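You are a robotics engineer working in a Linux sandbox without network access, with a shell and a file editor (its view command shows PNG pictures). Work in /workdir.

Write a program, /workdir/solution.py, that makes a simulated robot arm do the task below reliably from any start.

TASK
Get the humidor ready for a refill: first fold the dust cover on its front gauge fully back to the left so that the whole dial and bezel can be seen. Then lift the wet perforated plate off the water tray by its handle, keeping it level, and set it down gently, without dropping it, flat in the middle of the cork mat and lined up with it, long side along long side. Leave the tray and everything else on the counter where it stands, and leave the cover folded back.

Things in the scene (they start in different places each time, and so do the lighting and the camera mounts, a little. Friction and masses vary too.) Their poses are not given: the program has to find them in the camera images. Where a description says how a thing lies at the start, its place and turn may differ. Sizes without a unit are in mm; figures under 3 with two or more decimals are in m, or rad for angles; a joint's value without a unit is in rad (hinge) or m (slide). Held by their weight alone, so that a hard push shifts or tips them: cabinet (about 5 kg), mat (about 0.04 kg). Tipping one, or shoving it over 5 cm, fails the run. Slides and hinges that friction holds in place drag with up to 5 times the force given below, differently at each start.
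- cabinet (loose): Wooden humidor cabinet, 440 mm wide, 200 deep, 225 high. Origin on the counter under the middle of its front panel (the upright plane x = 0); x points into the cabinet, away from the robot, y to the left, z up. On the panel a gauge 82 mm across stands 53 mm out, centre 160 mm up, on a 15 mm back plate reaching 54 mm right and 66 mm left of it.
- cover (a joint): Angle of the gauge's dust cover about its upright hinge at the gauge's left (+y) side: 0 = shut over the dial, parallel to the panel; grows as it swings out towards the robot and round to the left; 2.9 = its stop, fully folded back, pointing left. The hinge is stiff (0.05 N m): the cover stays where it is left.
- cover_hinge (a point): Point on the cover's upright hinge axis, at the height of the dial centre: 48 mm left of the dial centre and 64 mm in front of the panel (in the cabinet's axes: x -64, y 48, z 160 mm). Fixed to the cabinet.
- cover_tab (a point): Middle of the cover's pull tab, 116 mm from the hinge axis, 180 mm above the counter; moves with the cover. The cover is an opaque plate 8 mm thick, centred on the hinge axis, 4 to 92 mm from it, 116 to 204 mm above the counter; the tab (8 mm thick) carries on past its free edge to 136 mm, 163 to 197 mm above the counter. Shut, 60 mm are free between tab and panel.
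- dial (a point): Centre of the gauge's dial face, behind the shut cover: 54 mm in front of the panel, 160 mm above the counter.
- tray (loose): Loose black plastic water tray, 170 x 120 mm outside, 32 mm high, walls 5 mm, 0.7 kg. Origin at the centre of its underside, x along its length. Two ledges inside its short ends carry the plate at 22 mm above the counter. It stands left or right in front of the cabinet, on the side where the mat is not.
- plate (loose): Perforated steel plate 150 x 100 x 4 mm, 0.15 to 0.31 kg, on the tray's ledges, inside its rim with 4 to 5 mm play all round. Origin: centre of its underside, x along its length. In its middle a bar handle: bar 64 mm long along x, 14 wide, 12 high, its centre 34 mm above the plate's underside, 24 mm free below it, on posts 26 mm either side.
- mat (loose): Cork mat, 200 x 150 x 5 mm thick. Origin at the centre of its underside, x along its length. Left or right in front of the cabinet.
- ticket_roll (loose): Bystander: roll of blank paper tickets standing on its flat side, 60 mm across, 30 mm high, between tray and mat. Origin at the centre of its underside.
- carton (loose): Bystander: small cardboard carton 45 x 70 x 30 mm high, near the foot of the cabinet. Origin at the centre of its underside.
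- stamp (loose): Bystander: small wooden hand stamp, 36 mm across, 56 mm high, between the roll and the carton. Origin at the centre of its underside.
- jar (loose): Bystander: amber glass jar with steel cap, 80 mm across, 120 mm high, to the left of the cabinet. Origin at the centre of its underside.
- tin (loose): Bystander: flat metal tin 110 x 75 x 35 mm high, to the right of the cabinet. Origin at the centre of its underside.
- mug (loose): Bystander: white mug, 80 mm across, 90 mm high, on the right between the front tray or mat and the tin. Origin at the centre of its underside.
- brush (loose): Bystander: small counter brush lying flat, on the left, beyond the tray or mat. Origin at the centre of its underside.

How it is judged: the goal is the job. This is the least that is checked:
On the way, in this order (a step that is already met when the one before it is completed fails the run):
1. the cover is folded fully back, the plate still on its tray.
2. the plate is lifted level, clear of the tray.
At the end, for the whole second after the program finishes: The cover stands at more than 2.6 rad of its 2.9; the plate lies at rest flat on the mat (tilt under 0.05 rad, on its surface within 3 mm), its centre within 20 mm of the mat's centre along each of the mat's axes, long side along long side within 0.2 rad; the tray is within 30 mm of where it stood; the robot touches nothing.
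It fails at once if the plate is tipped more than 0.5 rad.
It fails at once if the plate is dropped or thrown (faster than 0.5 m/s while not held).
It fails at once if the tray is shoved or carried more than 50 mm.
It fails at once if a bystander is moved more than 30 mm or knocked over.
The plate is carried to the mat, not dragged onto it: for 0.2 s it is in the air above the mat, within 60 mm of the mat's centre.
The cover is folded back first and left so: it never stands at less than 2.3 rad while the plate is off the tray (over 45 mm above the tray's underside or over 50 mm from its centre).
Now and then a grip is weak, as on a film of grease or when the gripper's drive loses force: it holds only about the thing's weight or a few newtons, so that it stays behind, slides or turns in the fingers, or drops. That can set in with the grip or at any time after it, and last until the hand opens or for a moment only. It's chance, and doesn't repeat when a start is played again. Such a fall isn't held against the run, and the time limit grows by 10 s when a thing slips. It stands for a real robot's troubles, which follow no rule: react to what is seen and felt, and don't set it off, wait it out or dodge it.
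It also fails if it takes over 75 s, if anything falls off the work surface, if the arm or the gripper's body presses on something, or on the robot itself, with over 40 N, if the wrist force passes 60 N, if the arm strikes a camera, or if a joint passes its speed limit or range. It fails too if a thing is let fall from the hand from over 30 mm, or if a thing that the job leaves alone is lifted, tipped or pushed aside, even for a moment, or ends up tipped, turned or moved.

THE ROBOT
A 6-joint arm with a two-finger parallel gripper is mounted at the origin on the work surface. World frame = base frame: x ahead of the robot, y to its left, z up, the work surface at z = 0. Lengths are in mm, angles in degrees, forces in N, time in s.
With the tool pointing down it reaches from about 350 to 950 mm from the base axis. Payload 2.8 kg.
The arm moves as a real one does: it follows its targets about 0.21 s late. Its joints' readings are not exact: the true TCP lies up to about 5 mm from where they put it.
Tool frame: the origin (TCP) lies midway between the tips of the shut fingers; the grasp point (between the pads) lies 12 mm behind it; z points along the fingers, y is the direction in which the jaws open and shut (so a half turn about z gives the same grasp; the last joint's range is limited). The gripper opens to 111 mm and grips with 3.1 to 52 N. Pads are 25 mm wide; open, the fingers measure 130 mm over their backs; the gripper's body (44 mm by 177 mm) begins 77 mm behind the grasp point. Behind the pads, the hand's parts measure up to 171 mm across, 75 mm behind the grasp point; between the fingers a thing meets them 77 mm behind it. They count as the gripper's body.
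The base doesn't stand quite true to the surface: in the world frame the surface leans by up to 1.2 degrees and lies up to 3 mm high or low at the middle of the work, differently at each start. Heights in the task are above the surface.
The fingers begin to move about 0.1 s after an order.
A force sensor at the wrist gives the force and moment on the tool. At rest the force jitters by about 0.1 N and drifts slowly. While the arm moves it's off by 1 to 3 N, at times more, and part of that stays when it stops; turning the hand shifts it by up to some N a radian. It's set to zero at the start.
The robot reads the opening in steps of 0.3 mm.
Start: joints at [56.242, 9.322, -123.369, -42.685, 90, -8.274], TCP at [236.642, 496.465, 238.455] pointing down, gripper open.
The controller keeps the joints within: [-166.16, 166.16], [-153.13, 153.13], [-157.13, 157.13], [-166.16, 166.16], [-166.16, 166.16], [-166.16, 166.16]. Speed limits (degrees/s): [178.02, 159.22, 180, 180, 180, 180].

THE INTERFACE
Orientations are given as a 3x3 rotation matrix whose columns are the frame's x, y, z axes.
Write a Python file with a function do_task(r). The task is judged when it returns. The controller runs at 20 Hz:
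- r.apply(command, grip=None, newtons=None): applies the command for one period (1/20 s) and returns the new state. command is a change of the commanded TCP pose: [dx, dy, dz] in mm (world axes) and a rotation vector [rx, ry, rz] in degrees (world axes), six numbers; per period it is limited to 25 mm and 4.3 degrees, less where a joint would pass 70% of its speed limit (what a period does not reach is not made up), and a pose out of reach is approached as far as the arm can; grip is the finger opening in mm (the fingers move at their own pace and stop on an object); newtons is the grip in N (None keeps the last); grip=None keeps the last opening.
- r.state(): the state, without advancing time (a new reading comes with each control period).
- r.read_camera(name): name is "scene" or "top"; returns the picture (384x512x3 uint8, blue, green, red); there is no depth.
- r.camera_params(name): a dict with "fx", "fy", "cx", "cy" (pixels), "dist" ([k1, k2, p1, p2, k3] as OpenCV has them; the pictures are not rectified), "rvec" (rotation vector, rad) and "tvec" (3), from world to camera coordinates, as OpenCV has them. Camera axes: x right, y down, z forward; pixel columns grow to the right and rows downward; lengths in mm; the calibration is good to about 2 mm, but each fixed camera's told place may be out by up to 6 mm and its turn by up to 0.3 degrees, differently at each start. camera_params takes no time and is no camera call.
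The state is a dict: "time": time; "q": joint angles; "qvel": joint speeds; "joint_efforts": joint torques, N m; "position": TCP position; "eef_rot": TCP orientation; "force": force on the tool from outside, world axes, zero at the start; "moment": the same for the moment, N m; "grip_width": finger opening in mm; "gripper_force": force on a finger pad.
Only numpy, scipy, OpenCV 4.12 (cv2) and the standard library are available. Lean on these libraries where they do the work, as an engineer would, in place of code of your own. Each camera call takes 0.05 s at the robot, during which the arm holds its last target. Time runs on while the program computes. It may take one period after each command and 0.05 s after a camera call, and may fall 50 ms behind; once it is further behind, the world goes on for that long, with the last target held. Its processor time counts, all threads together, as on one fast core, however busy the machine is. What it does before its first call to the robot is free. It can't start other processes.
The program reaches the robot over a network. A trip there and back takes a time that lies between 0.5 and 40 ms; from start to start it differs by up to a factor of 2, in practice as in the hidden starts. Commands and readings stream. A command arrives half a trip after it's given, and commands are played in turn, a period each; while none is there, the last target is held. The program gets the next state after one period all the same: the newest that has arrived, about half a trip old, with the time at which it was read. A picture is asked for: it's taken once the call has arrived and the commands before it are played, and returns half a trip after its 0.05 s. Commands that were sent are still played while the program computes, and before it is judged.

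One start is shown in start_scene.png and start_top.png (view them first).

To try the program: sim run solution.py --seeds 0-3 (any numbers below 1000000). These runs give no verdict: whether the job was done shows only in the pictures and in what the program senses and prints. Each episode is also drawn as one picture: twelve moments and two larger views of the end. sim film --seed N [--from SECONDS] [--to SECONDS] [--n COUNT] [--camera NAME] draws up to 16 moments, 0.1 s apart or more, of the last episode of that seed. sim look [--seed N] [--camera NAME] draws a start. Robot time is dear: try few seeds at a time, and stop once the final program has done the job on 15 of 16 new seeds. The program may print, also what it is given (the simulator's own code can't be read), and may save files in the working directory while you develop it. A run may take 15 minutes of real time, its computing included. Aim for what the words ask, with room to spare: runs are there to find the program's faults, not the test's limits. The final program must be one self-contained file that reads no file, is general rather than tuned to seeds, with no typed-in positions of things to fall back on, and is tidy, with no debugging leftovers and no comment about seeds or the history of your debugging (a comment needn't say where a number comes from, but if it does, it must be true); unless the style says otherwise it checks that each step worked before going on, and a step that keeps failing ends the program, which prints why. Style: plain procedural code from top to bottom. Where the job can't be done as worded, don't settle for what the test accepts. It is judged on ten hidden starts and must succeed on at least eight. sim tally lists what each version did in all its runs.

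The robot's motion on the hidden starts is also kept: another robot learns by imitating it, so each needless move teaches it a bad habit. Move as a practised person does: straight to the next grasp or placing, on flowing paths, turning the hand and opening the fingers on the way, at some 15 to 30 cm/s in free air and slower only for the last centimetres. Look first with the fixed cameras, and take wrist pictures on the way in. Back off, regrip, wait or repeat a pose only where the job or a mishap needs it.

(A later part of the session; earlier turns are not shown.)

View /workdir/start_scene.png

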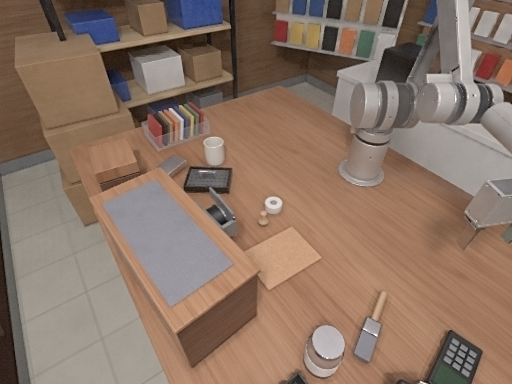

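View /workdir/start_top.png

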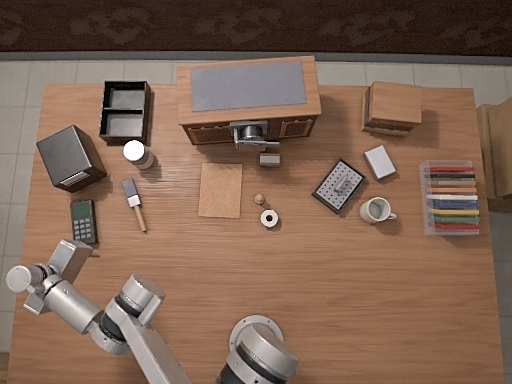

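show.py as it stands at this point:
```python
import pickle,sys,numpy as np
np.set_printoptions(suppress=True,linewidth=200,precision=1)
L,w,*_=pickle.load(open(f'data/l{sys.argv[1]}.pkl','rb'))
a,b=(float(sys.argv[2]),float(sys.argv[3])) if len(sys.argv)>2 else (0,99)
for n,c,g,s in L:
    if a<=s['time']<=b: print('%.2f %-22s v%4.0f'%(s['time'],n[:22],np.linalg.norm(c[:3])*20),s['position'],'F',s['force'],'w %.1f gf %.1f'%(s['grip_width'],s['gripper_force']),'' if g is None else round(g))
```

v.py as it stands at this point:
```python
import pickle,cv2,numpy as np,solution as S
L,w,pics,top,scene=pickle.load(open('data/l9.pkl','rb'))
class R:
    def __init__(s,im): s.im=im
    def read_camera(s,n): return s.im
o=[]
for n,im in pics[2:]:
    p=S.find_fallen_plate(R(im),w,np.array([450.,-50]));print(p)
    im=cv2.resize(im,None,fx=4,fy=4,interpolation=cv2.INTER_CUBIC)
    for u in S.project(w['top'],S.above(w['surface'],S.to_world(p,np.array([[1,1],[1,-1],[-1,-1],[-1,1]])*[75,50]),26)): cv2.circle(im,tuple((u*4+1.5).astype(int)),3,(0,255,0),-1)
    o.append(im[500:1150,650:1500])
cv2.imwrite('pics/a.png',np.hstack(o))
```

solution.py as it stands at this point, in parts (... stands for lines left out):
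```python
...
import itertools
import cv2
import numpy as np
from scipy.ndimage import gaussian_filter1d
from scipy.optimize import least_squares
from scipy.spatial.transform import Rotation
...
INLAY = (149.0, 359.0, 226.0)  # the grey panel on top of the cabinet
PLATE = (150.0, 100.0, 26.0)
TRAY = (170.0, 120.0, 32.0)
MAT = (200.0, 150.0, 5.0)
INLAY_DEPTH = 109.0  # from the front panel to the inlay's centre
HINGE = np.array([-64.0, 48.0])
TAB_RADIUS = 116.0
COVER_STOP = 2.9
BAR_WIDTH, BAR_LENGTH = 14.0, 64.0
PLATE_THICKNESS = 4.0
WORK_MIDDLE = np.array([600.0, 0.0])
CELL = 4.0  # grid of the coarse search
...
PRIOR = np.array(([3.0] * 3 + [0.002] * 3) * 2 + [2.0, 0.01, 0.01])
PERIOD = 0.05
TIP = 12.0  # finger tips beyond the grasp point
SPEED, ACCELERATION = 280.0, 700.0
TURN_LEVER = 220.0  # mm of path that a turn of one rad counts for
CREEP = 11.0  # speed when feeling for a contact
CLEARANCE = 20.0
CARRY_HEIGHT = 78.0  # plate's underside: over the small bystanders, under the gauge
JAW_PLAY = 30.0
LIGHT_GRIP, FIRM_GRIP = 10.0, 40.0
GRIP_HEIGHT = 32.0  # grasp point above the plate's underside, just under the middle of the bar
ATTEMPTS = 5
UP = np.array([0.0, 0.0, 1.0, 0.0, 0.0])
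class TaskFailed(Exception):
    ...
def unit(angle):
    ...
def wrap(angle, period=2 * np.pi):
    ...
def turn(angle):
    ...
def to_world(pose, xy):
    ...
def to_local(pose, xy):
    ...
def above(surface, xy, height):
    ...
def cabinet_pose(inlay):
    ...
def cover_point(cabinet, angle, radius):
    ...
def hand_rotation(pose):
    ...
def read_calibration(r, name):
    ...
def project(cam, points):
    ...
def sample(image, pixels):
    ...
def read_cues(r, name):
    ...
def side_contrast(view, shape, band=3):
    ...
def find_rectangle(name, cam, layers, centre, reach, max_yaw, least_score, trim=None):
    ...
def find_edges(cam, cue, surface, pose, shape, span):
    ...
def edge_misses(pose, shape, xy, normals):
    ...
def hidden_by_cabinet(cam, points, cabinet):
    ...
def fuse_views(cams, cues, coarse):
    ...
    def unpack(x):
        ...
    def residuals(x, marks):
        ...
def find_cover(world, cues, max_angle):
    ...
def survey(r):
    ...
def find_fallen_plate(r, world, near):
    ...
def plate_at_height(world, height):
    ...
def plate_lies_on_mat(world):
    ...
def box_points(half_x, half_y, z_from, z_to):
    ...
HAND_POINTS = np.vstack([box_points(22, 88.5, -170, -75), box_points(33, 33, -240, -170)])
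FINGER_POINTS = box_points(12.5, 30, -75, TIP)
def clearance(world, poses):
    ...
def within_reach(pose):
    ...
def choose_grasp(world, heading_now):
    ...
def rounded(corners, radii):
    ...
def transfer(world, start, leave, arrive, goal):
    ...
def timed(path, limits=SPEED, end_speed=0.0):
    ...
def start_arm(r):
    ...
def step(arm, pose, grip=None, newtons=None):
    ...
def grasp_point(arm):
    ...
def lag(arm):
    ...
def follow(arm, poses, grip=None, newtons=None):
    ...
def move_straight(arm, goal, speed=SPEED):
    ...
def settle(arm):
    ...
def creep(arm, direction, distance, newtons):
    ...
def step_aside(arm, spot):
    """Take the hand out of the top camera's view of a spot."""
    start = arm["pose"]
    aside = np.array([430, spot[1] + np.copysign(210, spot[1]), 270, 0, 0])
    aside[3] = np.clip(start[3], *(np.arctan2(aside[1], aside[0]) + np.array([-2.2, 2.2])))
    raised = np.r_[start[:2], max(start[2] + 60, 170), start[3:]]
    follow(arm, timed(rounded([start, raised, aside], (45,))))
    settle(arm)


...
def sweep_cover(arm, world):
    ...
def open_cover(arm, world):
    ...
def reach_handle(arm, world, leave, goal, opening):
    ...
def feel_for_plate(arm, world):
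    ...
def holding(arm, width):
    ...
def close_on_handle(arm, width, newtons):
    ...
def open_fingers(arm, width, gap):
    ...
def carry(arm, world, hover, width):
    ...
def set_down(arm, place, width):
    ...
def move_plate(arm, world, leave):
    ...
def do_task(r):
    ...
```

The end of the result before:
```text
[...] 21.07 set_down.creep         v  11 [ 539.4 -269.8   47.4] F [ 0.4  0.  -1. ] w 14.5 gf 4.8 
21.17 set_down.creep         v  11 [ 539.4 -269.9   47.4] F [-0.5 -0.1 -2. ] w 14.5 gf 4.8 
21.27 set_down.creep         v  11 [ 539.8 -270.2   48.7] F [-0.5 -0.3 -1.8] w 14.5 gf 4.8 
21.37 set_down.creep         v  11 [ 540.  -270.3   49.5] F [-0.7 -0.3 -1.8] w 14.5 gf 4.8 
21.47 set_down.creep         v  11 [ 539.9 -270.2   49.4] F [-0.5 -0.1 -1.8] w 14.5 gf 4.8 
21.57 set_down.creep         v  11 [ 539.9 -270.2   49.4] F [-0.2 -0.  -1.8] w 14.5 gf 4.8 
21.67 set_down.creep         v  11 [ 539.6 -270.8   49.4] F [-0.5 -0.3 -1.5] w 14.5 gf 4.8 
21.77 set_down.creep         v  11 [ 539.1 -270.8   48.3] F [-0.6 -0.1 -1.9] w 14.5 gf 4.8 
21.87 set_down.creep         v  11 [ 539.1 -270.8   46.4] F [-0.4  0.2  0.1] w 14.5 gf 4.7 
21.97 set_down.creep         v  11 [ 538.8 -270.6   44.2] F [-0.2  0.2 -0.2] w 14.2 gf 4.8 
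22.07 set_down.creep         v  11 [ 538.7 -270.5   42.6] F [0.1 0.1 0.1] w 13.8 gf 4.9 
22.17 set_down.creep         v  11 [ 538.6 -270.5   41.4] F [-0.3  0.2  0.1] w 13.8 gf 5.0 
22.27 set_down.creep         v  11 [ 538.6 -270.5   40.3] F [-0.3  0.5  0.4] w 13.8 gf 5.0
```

```bash
cd /workdir; python3 show.py 3 15 45 | grep -vE 'step_aside|reach' | awk 'NR%4==0' | cut -c1-110; cat > v.py <<'E'
import pickle,cv2,numpy as np,solution as S
o=[]
for s in (3,9,7):
  L,w,pics,top,scene=pickle.load(open(f'data/l{s}.pkl','rb'))
  for n,im in pics[:1]+pics[2:]: o.append(cv2.resize(im[90:270,130:400],None,fx=1.7,fy=1.7,interpolation=cv2.INTER_CUBIC))
while len(o)%4:o.append(o[0]*0)
cv2.imwrite('pics/a.png',np.vstack([np.hstack(o[k:k+4]) for k in range(0,len(o),4)]))
E
python3 v.py
```

View /workdir/pics/a.png

```text
16.54 feel_for_plate.creep   v  11 [404.9  19.2  54.2] F [-0.2 -0.2 -0.5] w 66.1 gf 0.0 
16.74 feel_for_plate.creep   v  11 [406.5  17.2  52.8] F [ 0.  -0.4 -0.1] w 66.1 gf 0.0 
16.94 feel_for_plate.creep   v  11 [405.8  16.2  49.5] F [-0.3  0.6 -0.1] w 66.1 gf 0.0 
17.14 feel_for_plate.creep   v  11 [405.1  16.   46.5] F [ 0.1  0.2 -0.5] w 66.1 gf 0.0 
17.34 feel_for_plate.creep   v  11 [404.7  16.   44.1] F [-0.  -0.1 -0.1] w 66.1 gf 0.0 
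17.54 feel_for_plate.creep   v  11 [404.3  16.   41.7] F [-0.1 -0.2 -0.2] w 66.1 gf 0.0 
17.74 feel_for_plate.creep   v  11 [403.8  16.1  39.4] F [ 0.   0.1 -0.1] w 66.1 gf 0.0 
17.94 feel_for_plate.creep   v  11 [403.4  16.1  37.1] F [ 0.1 -0.1 -0.1] w 66.1 gf 0.0 
18.14 feel_for_plate.creep   v  11 [403.6  16.1  35. ] F [ 0.2 -0.7 -0.2] w 66.1 gf 0.0 
18.34 feel_for_plate.creep   v  11 [404.6  15.9  33. ] F [ 0.3 -0.   0.1] w 66.1 gf 0.0 
18.54 feel_for_plate.creep   v  11 [404.9  15.9  30.8] F [ 0.  -0.2 -0.1] w 66.1 gf 0.0 
18.74 feel_for_plate.creep   v  11 [405.   15.9  28.7] F [-0.   0.  -0.2] w 66.1 gf 0.0 
18.94 feel_for_plate.creep   v  11 [405.   15.9  26.5] F [ 0.2 -0.1  0.2] w 66.1 gf 0.0 
19.14 feel_for_plate.creep   v  11 [405.1  15.9  24.4] F [-1.2  0.1  3.8] w 66.1 gf 2.2 
19.34 move_straight.follow   v  15 [405.6  15.8  23.4] F [-11.3   2.1  29.5] w 66.1 gf 15.7 
19.54 move_straight.follow   v  15 [405.4  15.8  26.2] F [ 0.4 -0.1 -0.7] w 66.1 gf 0.0 
19.74 close_on_handle.settle v   0 [409.4  15.2  37.4] F [ 0.9 -0.2  0.5] w 66.1 gf 0.0 
19.94 close_on_handle.settle v   0 [406.4  15.7  37.7] F [-0.2 -0.1 -0.1] w 66.1 gf 0.0 
20.14 close_on_handle        v   0 [405.1  15.9  37.1] F [-0.1 -0.1 -0.5] w 66.1 gf 0.0 59
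20.34 close_on_handle        v   0 [405.1  15.9  37.6] F [-0.1 -0.2 -0.2] w 55.7 gf 0.0 49
20.54 close_on_handle        v   0 [405.1  15.9  37.7] F [ 0.1  0.  -0.2] w 45.7 gf 0.0 39
20.74 close_on_handle        v   0 [405.1  15.9  37.7] F [-0.4 -0.1 -0.3] w 35.6 gf 0.0 29
20.94 close_on_handle        v   0 [405.1  15.9  37.7] F [-0.2  0.  -0.4] w 25.9 gf 0.0 19
21.14 close_on_handle        v   0 [405.   15.9  37.7] F [-0.  -0.1 -0.2] w 15.9 gf 0.1 0
21.34 carry.follow           v  16 [405.   15.8  37.7] F [-0.4 -0.1 -0.8] w 13.8 gf 10.0 
21.54 carry.follow           v  32 [405.1  15.8  39.2] F [-0.6 -0.2 -1.1] w 13.8 gf 6.6 
21.74 carry.follow           v  92 [404.5  15.9  43.8] F [ 0.3 -0.7 -0.9] w 13.8 gf 6.6 
21.94 carry.follow           v 146 [403.8  16.   55.7] F [-0.3 -0.3 -1. ] w 13.5 gf 6.6 
25.95 feel_for_plate.creep   v  11 [404.7  18.2  56.3] F [ 0.1 -0.4 -1.2] w 66.1 gf 0.0 
26.15 feel_for_plate.creep   v  11 [406.3  16.6  53.1] F [ 0.4  0.4 -0. ] w 66.1 gf 0.0 
26.35 feel_for_plate.creep   v  11 [406.   15.3  50.4] F [ 0.1  0.1 -0.2] w 66.1 gf 0.0 
26.55 feel_for_plate.creep   v  11 [405.2  15.   47.1] F [ 0.  -0.2 -0.1] w 66.1 gf 0.0 
26.75 feel_for_plate.creep   v  11 [404.8  14.9  44.7] F [ 0.2 -0.1 -0.1] w 66.1 gf 0.0 
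26.95 feel_for_plate.creep   v  11 [404.4  15.   42.3] F [ 0.3 -0.2 -0.2] w 66.1 gf 0.0 
27.15 feel_for_plate.creep   v  11 [403.9  15.   40. ] F [ 0.1 -0.2 -0.3] w 66.1 gf 0.0 
27.35 feel_for_plate.creep   v  11 [403.5  15.1  37.7] F [-0.  0.  0.] w 66.1 gf 0.0 
27.55 feel_for_plate.creep   v  11 [403.1  15.2  35.4] F [-0.3  0.1 -0.7] w 66.1 gf 0.0 
27.75 feel_for_plate.creep   v  11 [404.5  14.9  33.5] F [-0.2 -0.3 -0.1] w 66.1 gf 0.0 
27.95 feel_for_plate.creep   v  11 [404.8  14.9  31.4] F [ 0.1 -0.2 -0.2] w 66.1 gf 0.0 
28.15 feel_for_plate.creep   v  11 [404.9  14.9  29.2] F [ 0.2 -0.1 -0.3] w 66.1 gf 0.0 
28.35 feel_for_plate.creep   v  11 [405.   14.9  27. ] F [ 0.2 -0.2  0.1] w 66.1 gf 0.0 
28.55 feel_for_plate.creep   v  11 [405.   14.9  24.8] F [ 0.1  0.  -0. ] w 66.1 gf 0.1 
28.75 feel_for_plate.creep   v 158 [405.5  14.8  23.5] F [-9.   2.  21.7] w 66.1 gf 11.7 
28.95 move_straight.follow   v  43 [405.4  14.8  24.7] F [ 0.3 -0.7 -0.1] w 66.1 gf 0.1 
29.15 close_on_handle.settle v   0 [408.5  14.3  35.1] F [-0.   0.1 -0.2] w 66.1 gf 0.0 
29.35 close_on_handle.settle v   0 [407.2  14.5  38.1] F [ 0.2 -0.4 -0.1] w 66.1 gf 0.0 
29.55 close_on_handle        v   0 [405.3  14.8  37.1] F [ 0.3 -0.3 -0.3] w 66.1 gf 0.0 61
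29.75 close_on_handle        v   0 [405.   14.9  37.4] F [ 0.6 -0.1 -0.1] w 58.5 gf 0.0 51
29.95 close_on_handle        v   0 [405.1  14.8  37.7] F [ 0.2 -0.  -0.1] w 48.4 gf 0.0 41
30.15 close_on_handle        v   0 [405.1  14.9  37.7] F [ 0.1 -0.  -0.1] w 38.4 gf 0.0 31
30.35 close_on_handle        v   0 [405.   14.9  37.7] F [ 0.2 -0.1  0.1] w 28.4 gf 0.0 21
30.55 close_on_handle        v   0 [405.   14.9  37.7] F [ 0.3 -0.3 -0.1] w 18.3 gf 0.0 0
30.75 carry.follow           v   9 [405.   14.8  37.7] F [ 0.1 -0.1  0.1] w 13.8 gf 10.0 
30.95 carry.follow           v  24 [404.7  14.9  38.2] F [ 0.2  0.1 -2.9] w 13.8 gf 10.0 
31.15 carry.follow           v  71 [404.4  14.9  42.2] F [ 0.3 -0.2 -3. ] w 13.8 gf 10.0 
31.35 carry.follow           v 164 [403.9  15.   51.5] F [ 0.1 -0.2 -3.8] w 13.8 gf 40.0 
31.55 carry.follow           v 142 [403.7  15.1  74. ] F [ 0.4 -0.6 -3. ] w 13.8 gf 40.0 
31.75 carry.follow           v 257 [402.1  29.2  95.7] F [ 0.6 -1.8 -2.8] w 13.8 gf 40.0 
31.95 carry.follow           v 258 [396.4  67.2  99.6] F [ 0.3 -0.8 -2.6] w 13.8 gf 40.0 
32.15 carry.follow           v 258 [392.1 115.5 100. ] F [-0.4 -0.1 -2.9] w 13.8 gf 40.0 
32.35 carry.follow           v 258 [389.1 165.9 102.8] F [ 0.1 -0.6 -2.8] w 13.8 gf 40.0 
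32.55 carry.follow           v 220 [385.  216.8 103.6] F [-0.4 -0.6 -3.6] w 13.8 gf 40.0 
32.75 carry.follow           v 124 [380.9 263.8 103.2] F [ 0.1  0.7 -2.3] w 13.8 gf 40.0 
32.95 carry.follow           v 112 [376.3 291.7  91. ] F [-0.2 -0.4 -2.4] w 13.8 gf 40.0 
33.15 carry.follow           v  62 [374.7 299.6  68.2] F [-0.4 -0.3 -3.3] w 13.8 gf 40.0 
33.35 set_down.creep         v  11 [374.5 301.6  51.1] F [ 0.1 -1.1 -2.9] w 13.8 gf 40.0 
33.55 set_down.creep         v  11 [375.7 305.6  45.8] F [ 0.4 -0.5 -2.5] w 13.8 gf 40.0 
33.75 set_down.creep         v  11 [376.1 307.4  43.4] F [ 0.9 -1.1  0.5] w 13.8 gf 40.0 
33.95 set_down.creep         v  11 [376.7 307.9  41.2] F [ 2.5 -0.8  4.3] w 13.8 gf 40.0 
34.15 set_down.creep         v  11 [376.  307.9  38.3] F [ 2.1 -0.3  4. ] w 13.8 gf 40.0 
34.35 set_down.creep         v  11 [375.8 307.8  35.9] F [ 2.3 -0.2  3.9] w 13.8 gf 40.0 
34.55 set_down.creep         v  11 [375.7 307.8  33.6] F [ 2.4 -0.3  3.8] w 13.8 gf 40.0 
34.75 set_down.creep         v  11 [375.7 307.8  31.4] F [ 2.  -0.5  4.1] w 13.8 gf 40.0 
34.95 set_down.creep         v  11 [375.7 307.8  29.2] F [ 2.1 -0.1  3.5] w 13.8 gf 40.0 
35.15 set_down.creep         v  11 [375.7 307.8  27. ] F [ 1.9 -0.2  3.7] w 13.8 gf 40.0 
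35.35 set_down.creep         v  11 [375.7 307.8  24.8] F [ 2.1 -0.3  3.6] w 13.8 gf 40.0 
35.55 set_down.creep         v  11 [375.7 307.8  22.6] F [ 1.6 -0.1  3.8] w 13.8 gf 40.0 
35.75 open_fingers           v   0 [376.4 308.2  22.3] F [-8.6 -5.9 28.8] w 13.8 gf 40.0 44
38.32 do_task.settle         v   0 [447.7 519.1 262.7] F [-0.1 -0.4  0. ] w 43.9 gf 0.0 
38.52 do_task.settle         v   0 [447.7 519.3 262.5] F [ 0.1 -0.4  0. ] w 43.9 gf 0.0 
38.72 do_task.settle         v   0 [447.7 519.3 262.4] F [-0.1 -0.4 -0.1] w 43.9 gf 0.0
```

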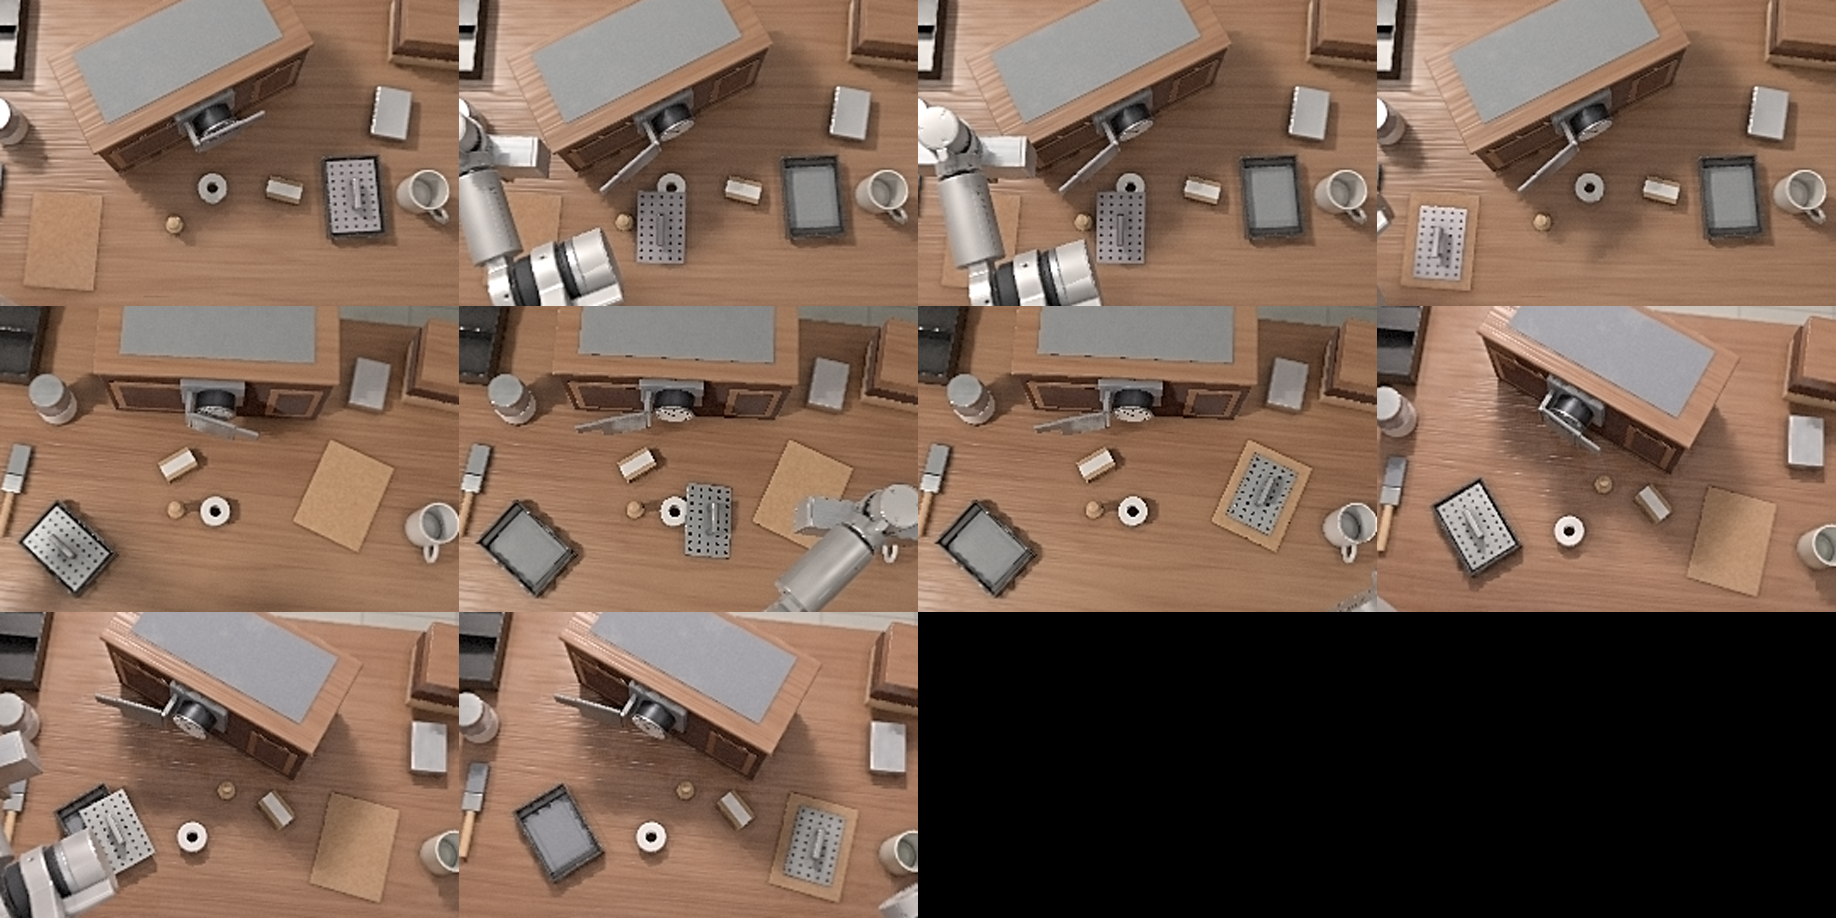

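```bash
cd /workdir; python3 - <<'E'
s=open('solution.py').read()
a='''    aside = np.array([430, spot[1] + np.copysign(210, spot[1]), 270, 0, 0])
'''
assert a in s
s=s.replace(a,'''    sideways = 290 if spot[1] > 0 else -210  # the elbow stands out to the right of the hand
    aside = np.array([430, spot[1] + sideways, 270, 0, 0])
''')
open('solution.py','w').write(s)
E
sed -n '1,50p;370,470p' solution.py; awk 'length>120' solution.py; sim run solution.py --seeds 100-107
```

```text
"""Fold the humidor's gauge cover back, then move the perforated plate from its tray to the cork mat.

Lengths are in mm, angles in rad, forces in N.
A thing's pose is (x, y, yaw). The surface is (height, slope along x, slope along y).
A hand pose is (x, y, z, heading, lean) of the grasp point; lean turns the hand about its jaw axis.
"""
import itertools

import cv2
import numpy as np
from scipy.ndimage import gaussian_filter1d
from scipy.optimize import least_squares
from scipy.spatial.transform import Rotation

# Rectangles that the cameras look for: size along x, size along y, height of the upper face.
INLAY = (149.0, 359.0, 226.0)  # the grey panel on top of the cabinet
PLATE = (150.0, 100.0, 26.0)
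TRAY = (170.0, 120.0, 32.0)
MAT = (200.0, 150.0, 5.0)
INLAY_DEPTH = 109.0  # from the front panel to the inlay's centre
HINGE = np.array([-64.0, 48.0])
TAB_RADIUS = 116.0
COVER_STOP = 2.9
BAR_WIDTH, BAR_LENGTH = 14.0, 64.0
PLATE_THICKNESS = 4.0

WORK_MIDDLE = np.array([600.0, 0.0])
CELL = 4.0  # grid of the coarse search
# Expected errors: place and turn of each camera, then height and slopes of the surface.
PRIOR = np.array(([3.0] * 3 + [0.002] * 3) * 2 + [2.0, 0.01, 0.01])

PERIOD = 0.05
TIP = 12.0  # finger tips beyond the grasp point
SPEED, ACCELERATION = 280.0, 700.0
TURN_LEVER = 220.0  # mm of path that a turn of one rad counts for
CREEP = 11.0  # speed when feeling for a contact
CLEARANCE = 20.0
CARRY_HEIGHT = 78.0  # plate's underside: over the small bystanders, under the gauge
JAW_PLAY = 30.0
LIGHT_GRIP, FIRM_GRIP = 10.0, 40.0
GRIP_HEIGHT = 32.0  # grasp point above the plate's underside, just under the middle of the bar
ATTEMPTS = 5
UP = np.array([0.0, 0.0, 1.0, 0.0, 0.0])


class TaskFailed(Exception):
    """A step could not be done; the message says why."""


# ---------------------------------------------------------------- geometry
    routes = []
    for share, first, second in itertools.product((0.3, 0.04), *[(0, 50, 100, 160)] * 2):
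        inward = share * (arrive - leave)
        bows = [leave + (inward + first * away if first else 0.3 * (arrive - leave)),
                arrive - (inward - second * away if second else 0.3 * (arrive - leave))]
        if share == 0.3 or first or second:
            routes.append(np.array([start, leave, *bows, arrive, goal]))
    wanted = min(1.4 * CLEARANCE, clearance(world, np.array([leave, arrive, goal])).min() - 3)
    best_room, best = -np.inf, None
    for route in sorted(routes, key=lambda route: np.linalg.norm(np.diff(route[:, :3], axis=0), axis=1).sum()):
        path = rounded(route, (35, 300, 300, 35))
        room = clearance(world, path[36:150:5]).min()
        if room > best_room:
            best_room, best = room, path
        if room >= wanted:
            break
    return best


def timed(path, limits=SPEED, end_speed=0.0):
    """One pose per period along a path, within speed limits and with gentle acceleration."""
    scaled = path * [1, 1, 1, TURN_LEVER, TURN_LEVER]
    length = np.r_[0, np.cumsum(np.linalg.norm(np.diff(scaled, axis=0), axis=1))]
    s, ds = np.linspace(0, length[-1], int(length[-1]) + 3, retstep=True)
    even = np.column_stack([np.interp(s, length, column) for column in path.T])
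    bend = np.linalg.norm(np.gradient(np.gradient(even[:, :3], ds, axis=0), ds, axis=0), axis=1)
    speed = np.minimum(np.interp(s, length, np.broadcast_to(limits, length.shape)),
                       np.sqrt(ACCELERATION / (gaussian_filter1d(bend, 4) + 1e-9)))
    speed[0], speed[-1] = 0, end_speed
    speed = np.sqrt((speed ** 2 + 2 * ACCELERATION * abs(s[:, None] - s)).min(1))
    times = np.r_[0, np.cumsum(2 * ds / (speed[:-1] + speed[1:]))]
    ticks = np.linspace(0, times[-1], int(times[-1] / PERIOD) + 2)[1:]
    return np.column_stack([np.interp(ticks, times, column) for column in even.T])


# ---------------------------------------------------------------- motion

def start_arm(r):
    """The commanded pose, and the latest reading."""
    state = r.state()
    axes = state["eef_rot"]
    pose = np.r_[state["position"] - TIP * axes[:, 2], np.arctan2(axes[1, 0], axes[0, 0]), 0]
    return {"r": r, "state": state, "pose": pose, "tcp": state["position"], "axes": axes}


def step(arm, pose, grip=None, newtons=None):
    """Command a hand pose for one period."""
    axes = hand_rotation(pose)
    tcp = pose[:3] + TIP * axes[:, 2]
    spin = Rotation.from_matrix(axes @ arm["axes"].T).as_rotvec(degrees=True)
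    state = arm["r"].apply(np.r_[tcp - arm["tcp"], spin], grip=grip, newtons=newtons)
    arm.update(state=state, pose=pose, tcp=tcp, axes=axes)
    return state


def grasp_point(arm):
    return arm["state"]["position"] - TIP * arm["state"]["eef_rot"][:, 2]


def lag(arm):
    return np.linalg.norm(arm["tcp"] - arm["state"]["position"])


def follow(arm, poses, grip=None, newtons=None):
    """Move through free air; a hard contact ends the program."""
    for pose in poses:
        if np.linalg.norm(step(arm, pose, grip, newtons)["force"]) > 35:
            step(arm, np.r_[grasp_point(arm), pose[3:]])
            raise TaskFailed("the hand ran into something")


def move_straight(arm, goal, speed=SPEED):
    follow(arm, timed(np.array([arm["pose"], goal]), speed))


def settle(arm):
    for _ in range(10):
        if lag(arm) < 5:
            break
        step(arm, arm["pose"])


def creep(arm, direction, distance, newtons):
    """Go on slowly until something pushes back; returns whether it did, with the pressure taken off."""
    move = np.r_[direction, 0, 0] * CREEP * PERIOD
    pushes = []
    for _ in range(int(distance / (CREEP * PERIOD))):
        push = -step(arm, arm["pose"] + move)["force"] @ direction
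        if lag(arm) < 8 or pushes or push > 8:
            pushes.append(push)
            if push - min(pushes[-10:]) > newtons or push > 12:
                ahead = (arm["pose"][:3] - grasp_point(arm)) @ direction
                step(arm, arm["pose"] - (ahead + 0.5) * np.r_[direction, 0, 0])
                return True
    return False


def step_aside(arm, spot):
    """Take the hand out of the top camera's view of a spot."""
    start = arm["pose"]
    sideways = 290 if spot[1] > 0 else -210  # the elbow stands out to the right of the hand
seed 100: ran (15.67 s, 0.34 s of it while the program computed)
  peaks (forces smoothed over 0.04 s; joint_speed as a share of its limit): {'wrist_N': 11.1, 'joint_speed': 0.31}
  printed:
    Done: the cover is folded back and the plate lies on the mat.
seed 101: ran (15.84 s, 0.55 s of it while the program computed)
  peaks (forces smoothed over 0.04 s; joint_speed as a share of its limit): {'wrist_N': 21.33, 'joint_speed': 0.28}
  printed:
    Done: the cover is folded back and the plate lies on the mat.
seed 102: ran (14.96 s, 0.42 s of it while the program computed)
  peaks (forces smoothed over 0.04 s; joint_speed as a share of its limit): {'wrist_N': 12.19, 'joint_speed': 0.31}
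  printed:
    Done: the cover is folded back and the plate lies on the mat.
seed 103: ran (16.78 s, 0.56 s of it while the program computed)
  peaks (forces smoothed over 0.04 s; joint_speed as a share of its limit): {'wrist_N': 25.7, 'joint_speed': 0.31}
  printed:
    Done: the cover is folded back and the plate lies on the mat.
seed 104: ran (16.83 s, 0.45 s of it while the program computed)
  peaks (forces smoothed over 0.04 s; joint_speed as a share of its limit): {'wrist_N': 15.21, 'joint_speed': 0.35}
  printed:
    Done: the cover is folded back and the plate lies on the mat.
seed 105: ran (16.73 s, 0.41 s of it while the program computed)
  peaks (forces smoothed over 0.04 s; joint_speed as a share of its limit): {'wrist_N': 20.65, 'joint_speed': 0.22}
  printed:
    Done: the cover is folded back and the plate lies on the mat.
seed 106: ran (16.4 s, 0.36 s of it while the program computed)
  peaks (forces smoothed over 0.04 s; joint_speed as a share of its limit): {'wrist_N': 13.08, 'joint_speed': 0.38}
  printed:
    Done: the cover is folded back and the plate lies on the mat.
seed 107: ran (17.48 s, 0.46 s of it while the program computed)
  peaks (forces smoothed over 0.04 s; joint_speed as a share of its limit): {'wrist_N': 18.81, 'joint_speed': 0.37}
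  printed:
    Done: the cover is folded back and the plate lies on the mat.
seed 100 drawn, picture: /workdir/pics/film_58_100.png
seed 101 drawn, picture: /workdir/pics/film_58_101.png
seed 102 drawn, picture: /workdir/pics/film_58_102.png
seed 103 drawn, picture: /workdir/pics/film_58_103.png
seed 104 drawn, picture: /workdir/pics/film_58_104.png
seed 105 drawn, picture: /workdir/pics/film_58_105.png
seed 106 drawn, picture: /workdir/pics/film_58_106.png
seed 107 drawn, picture: /workdir/pics/film_58_107.png
8 run
```

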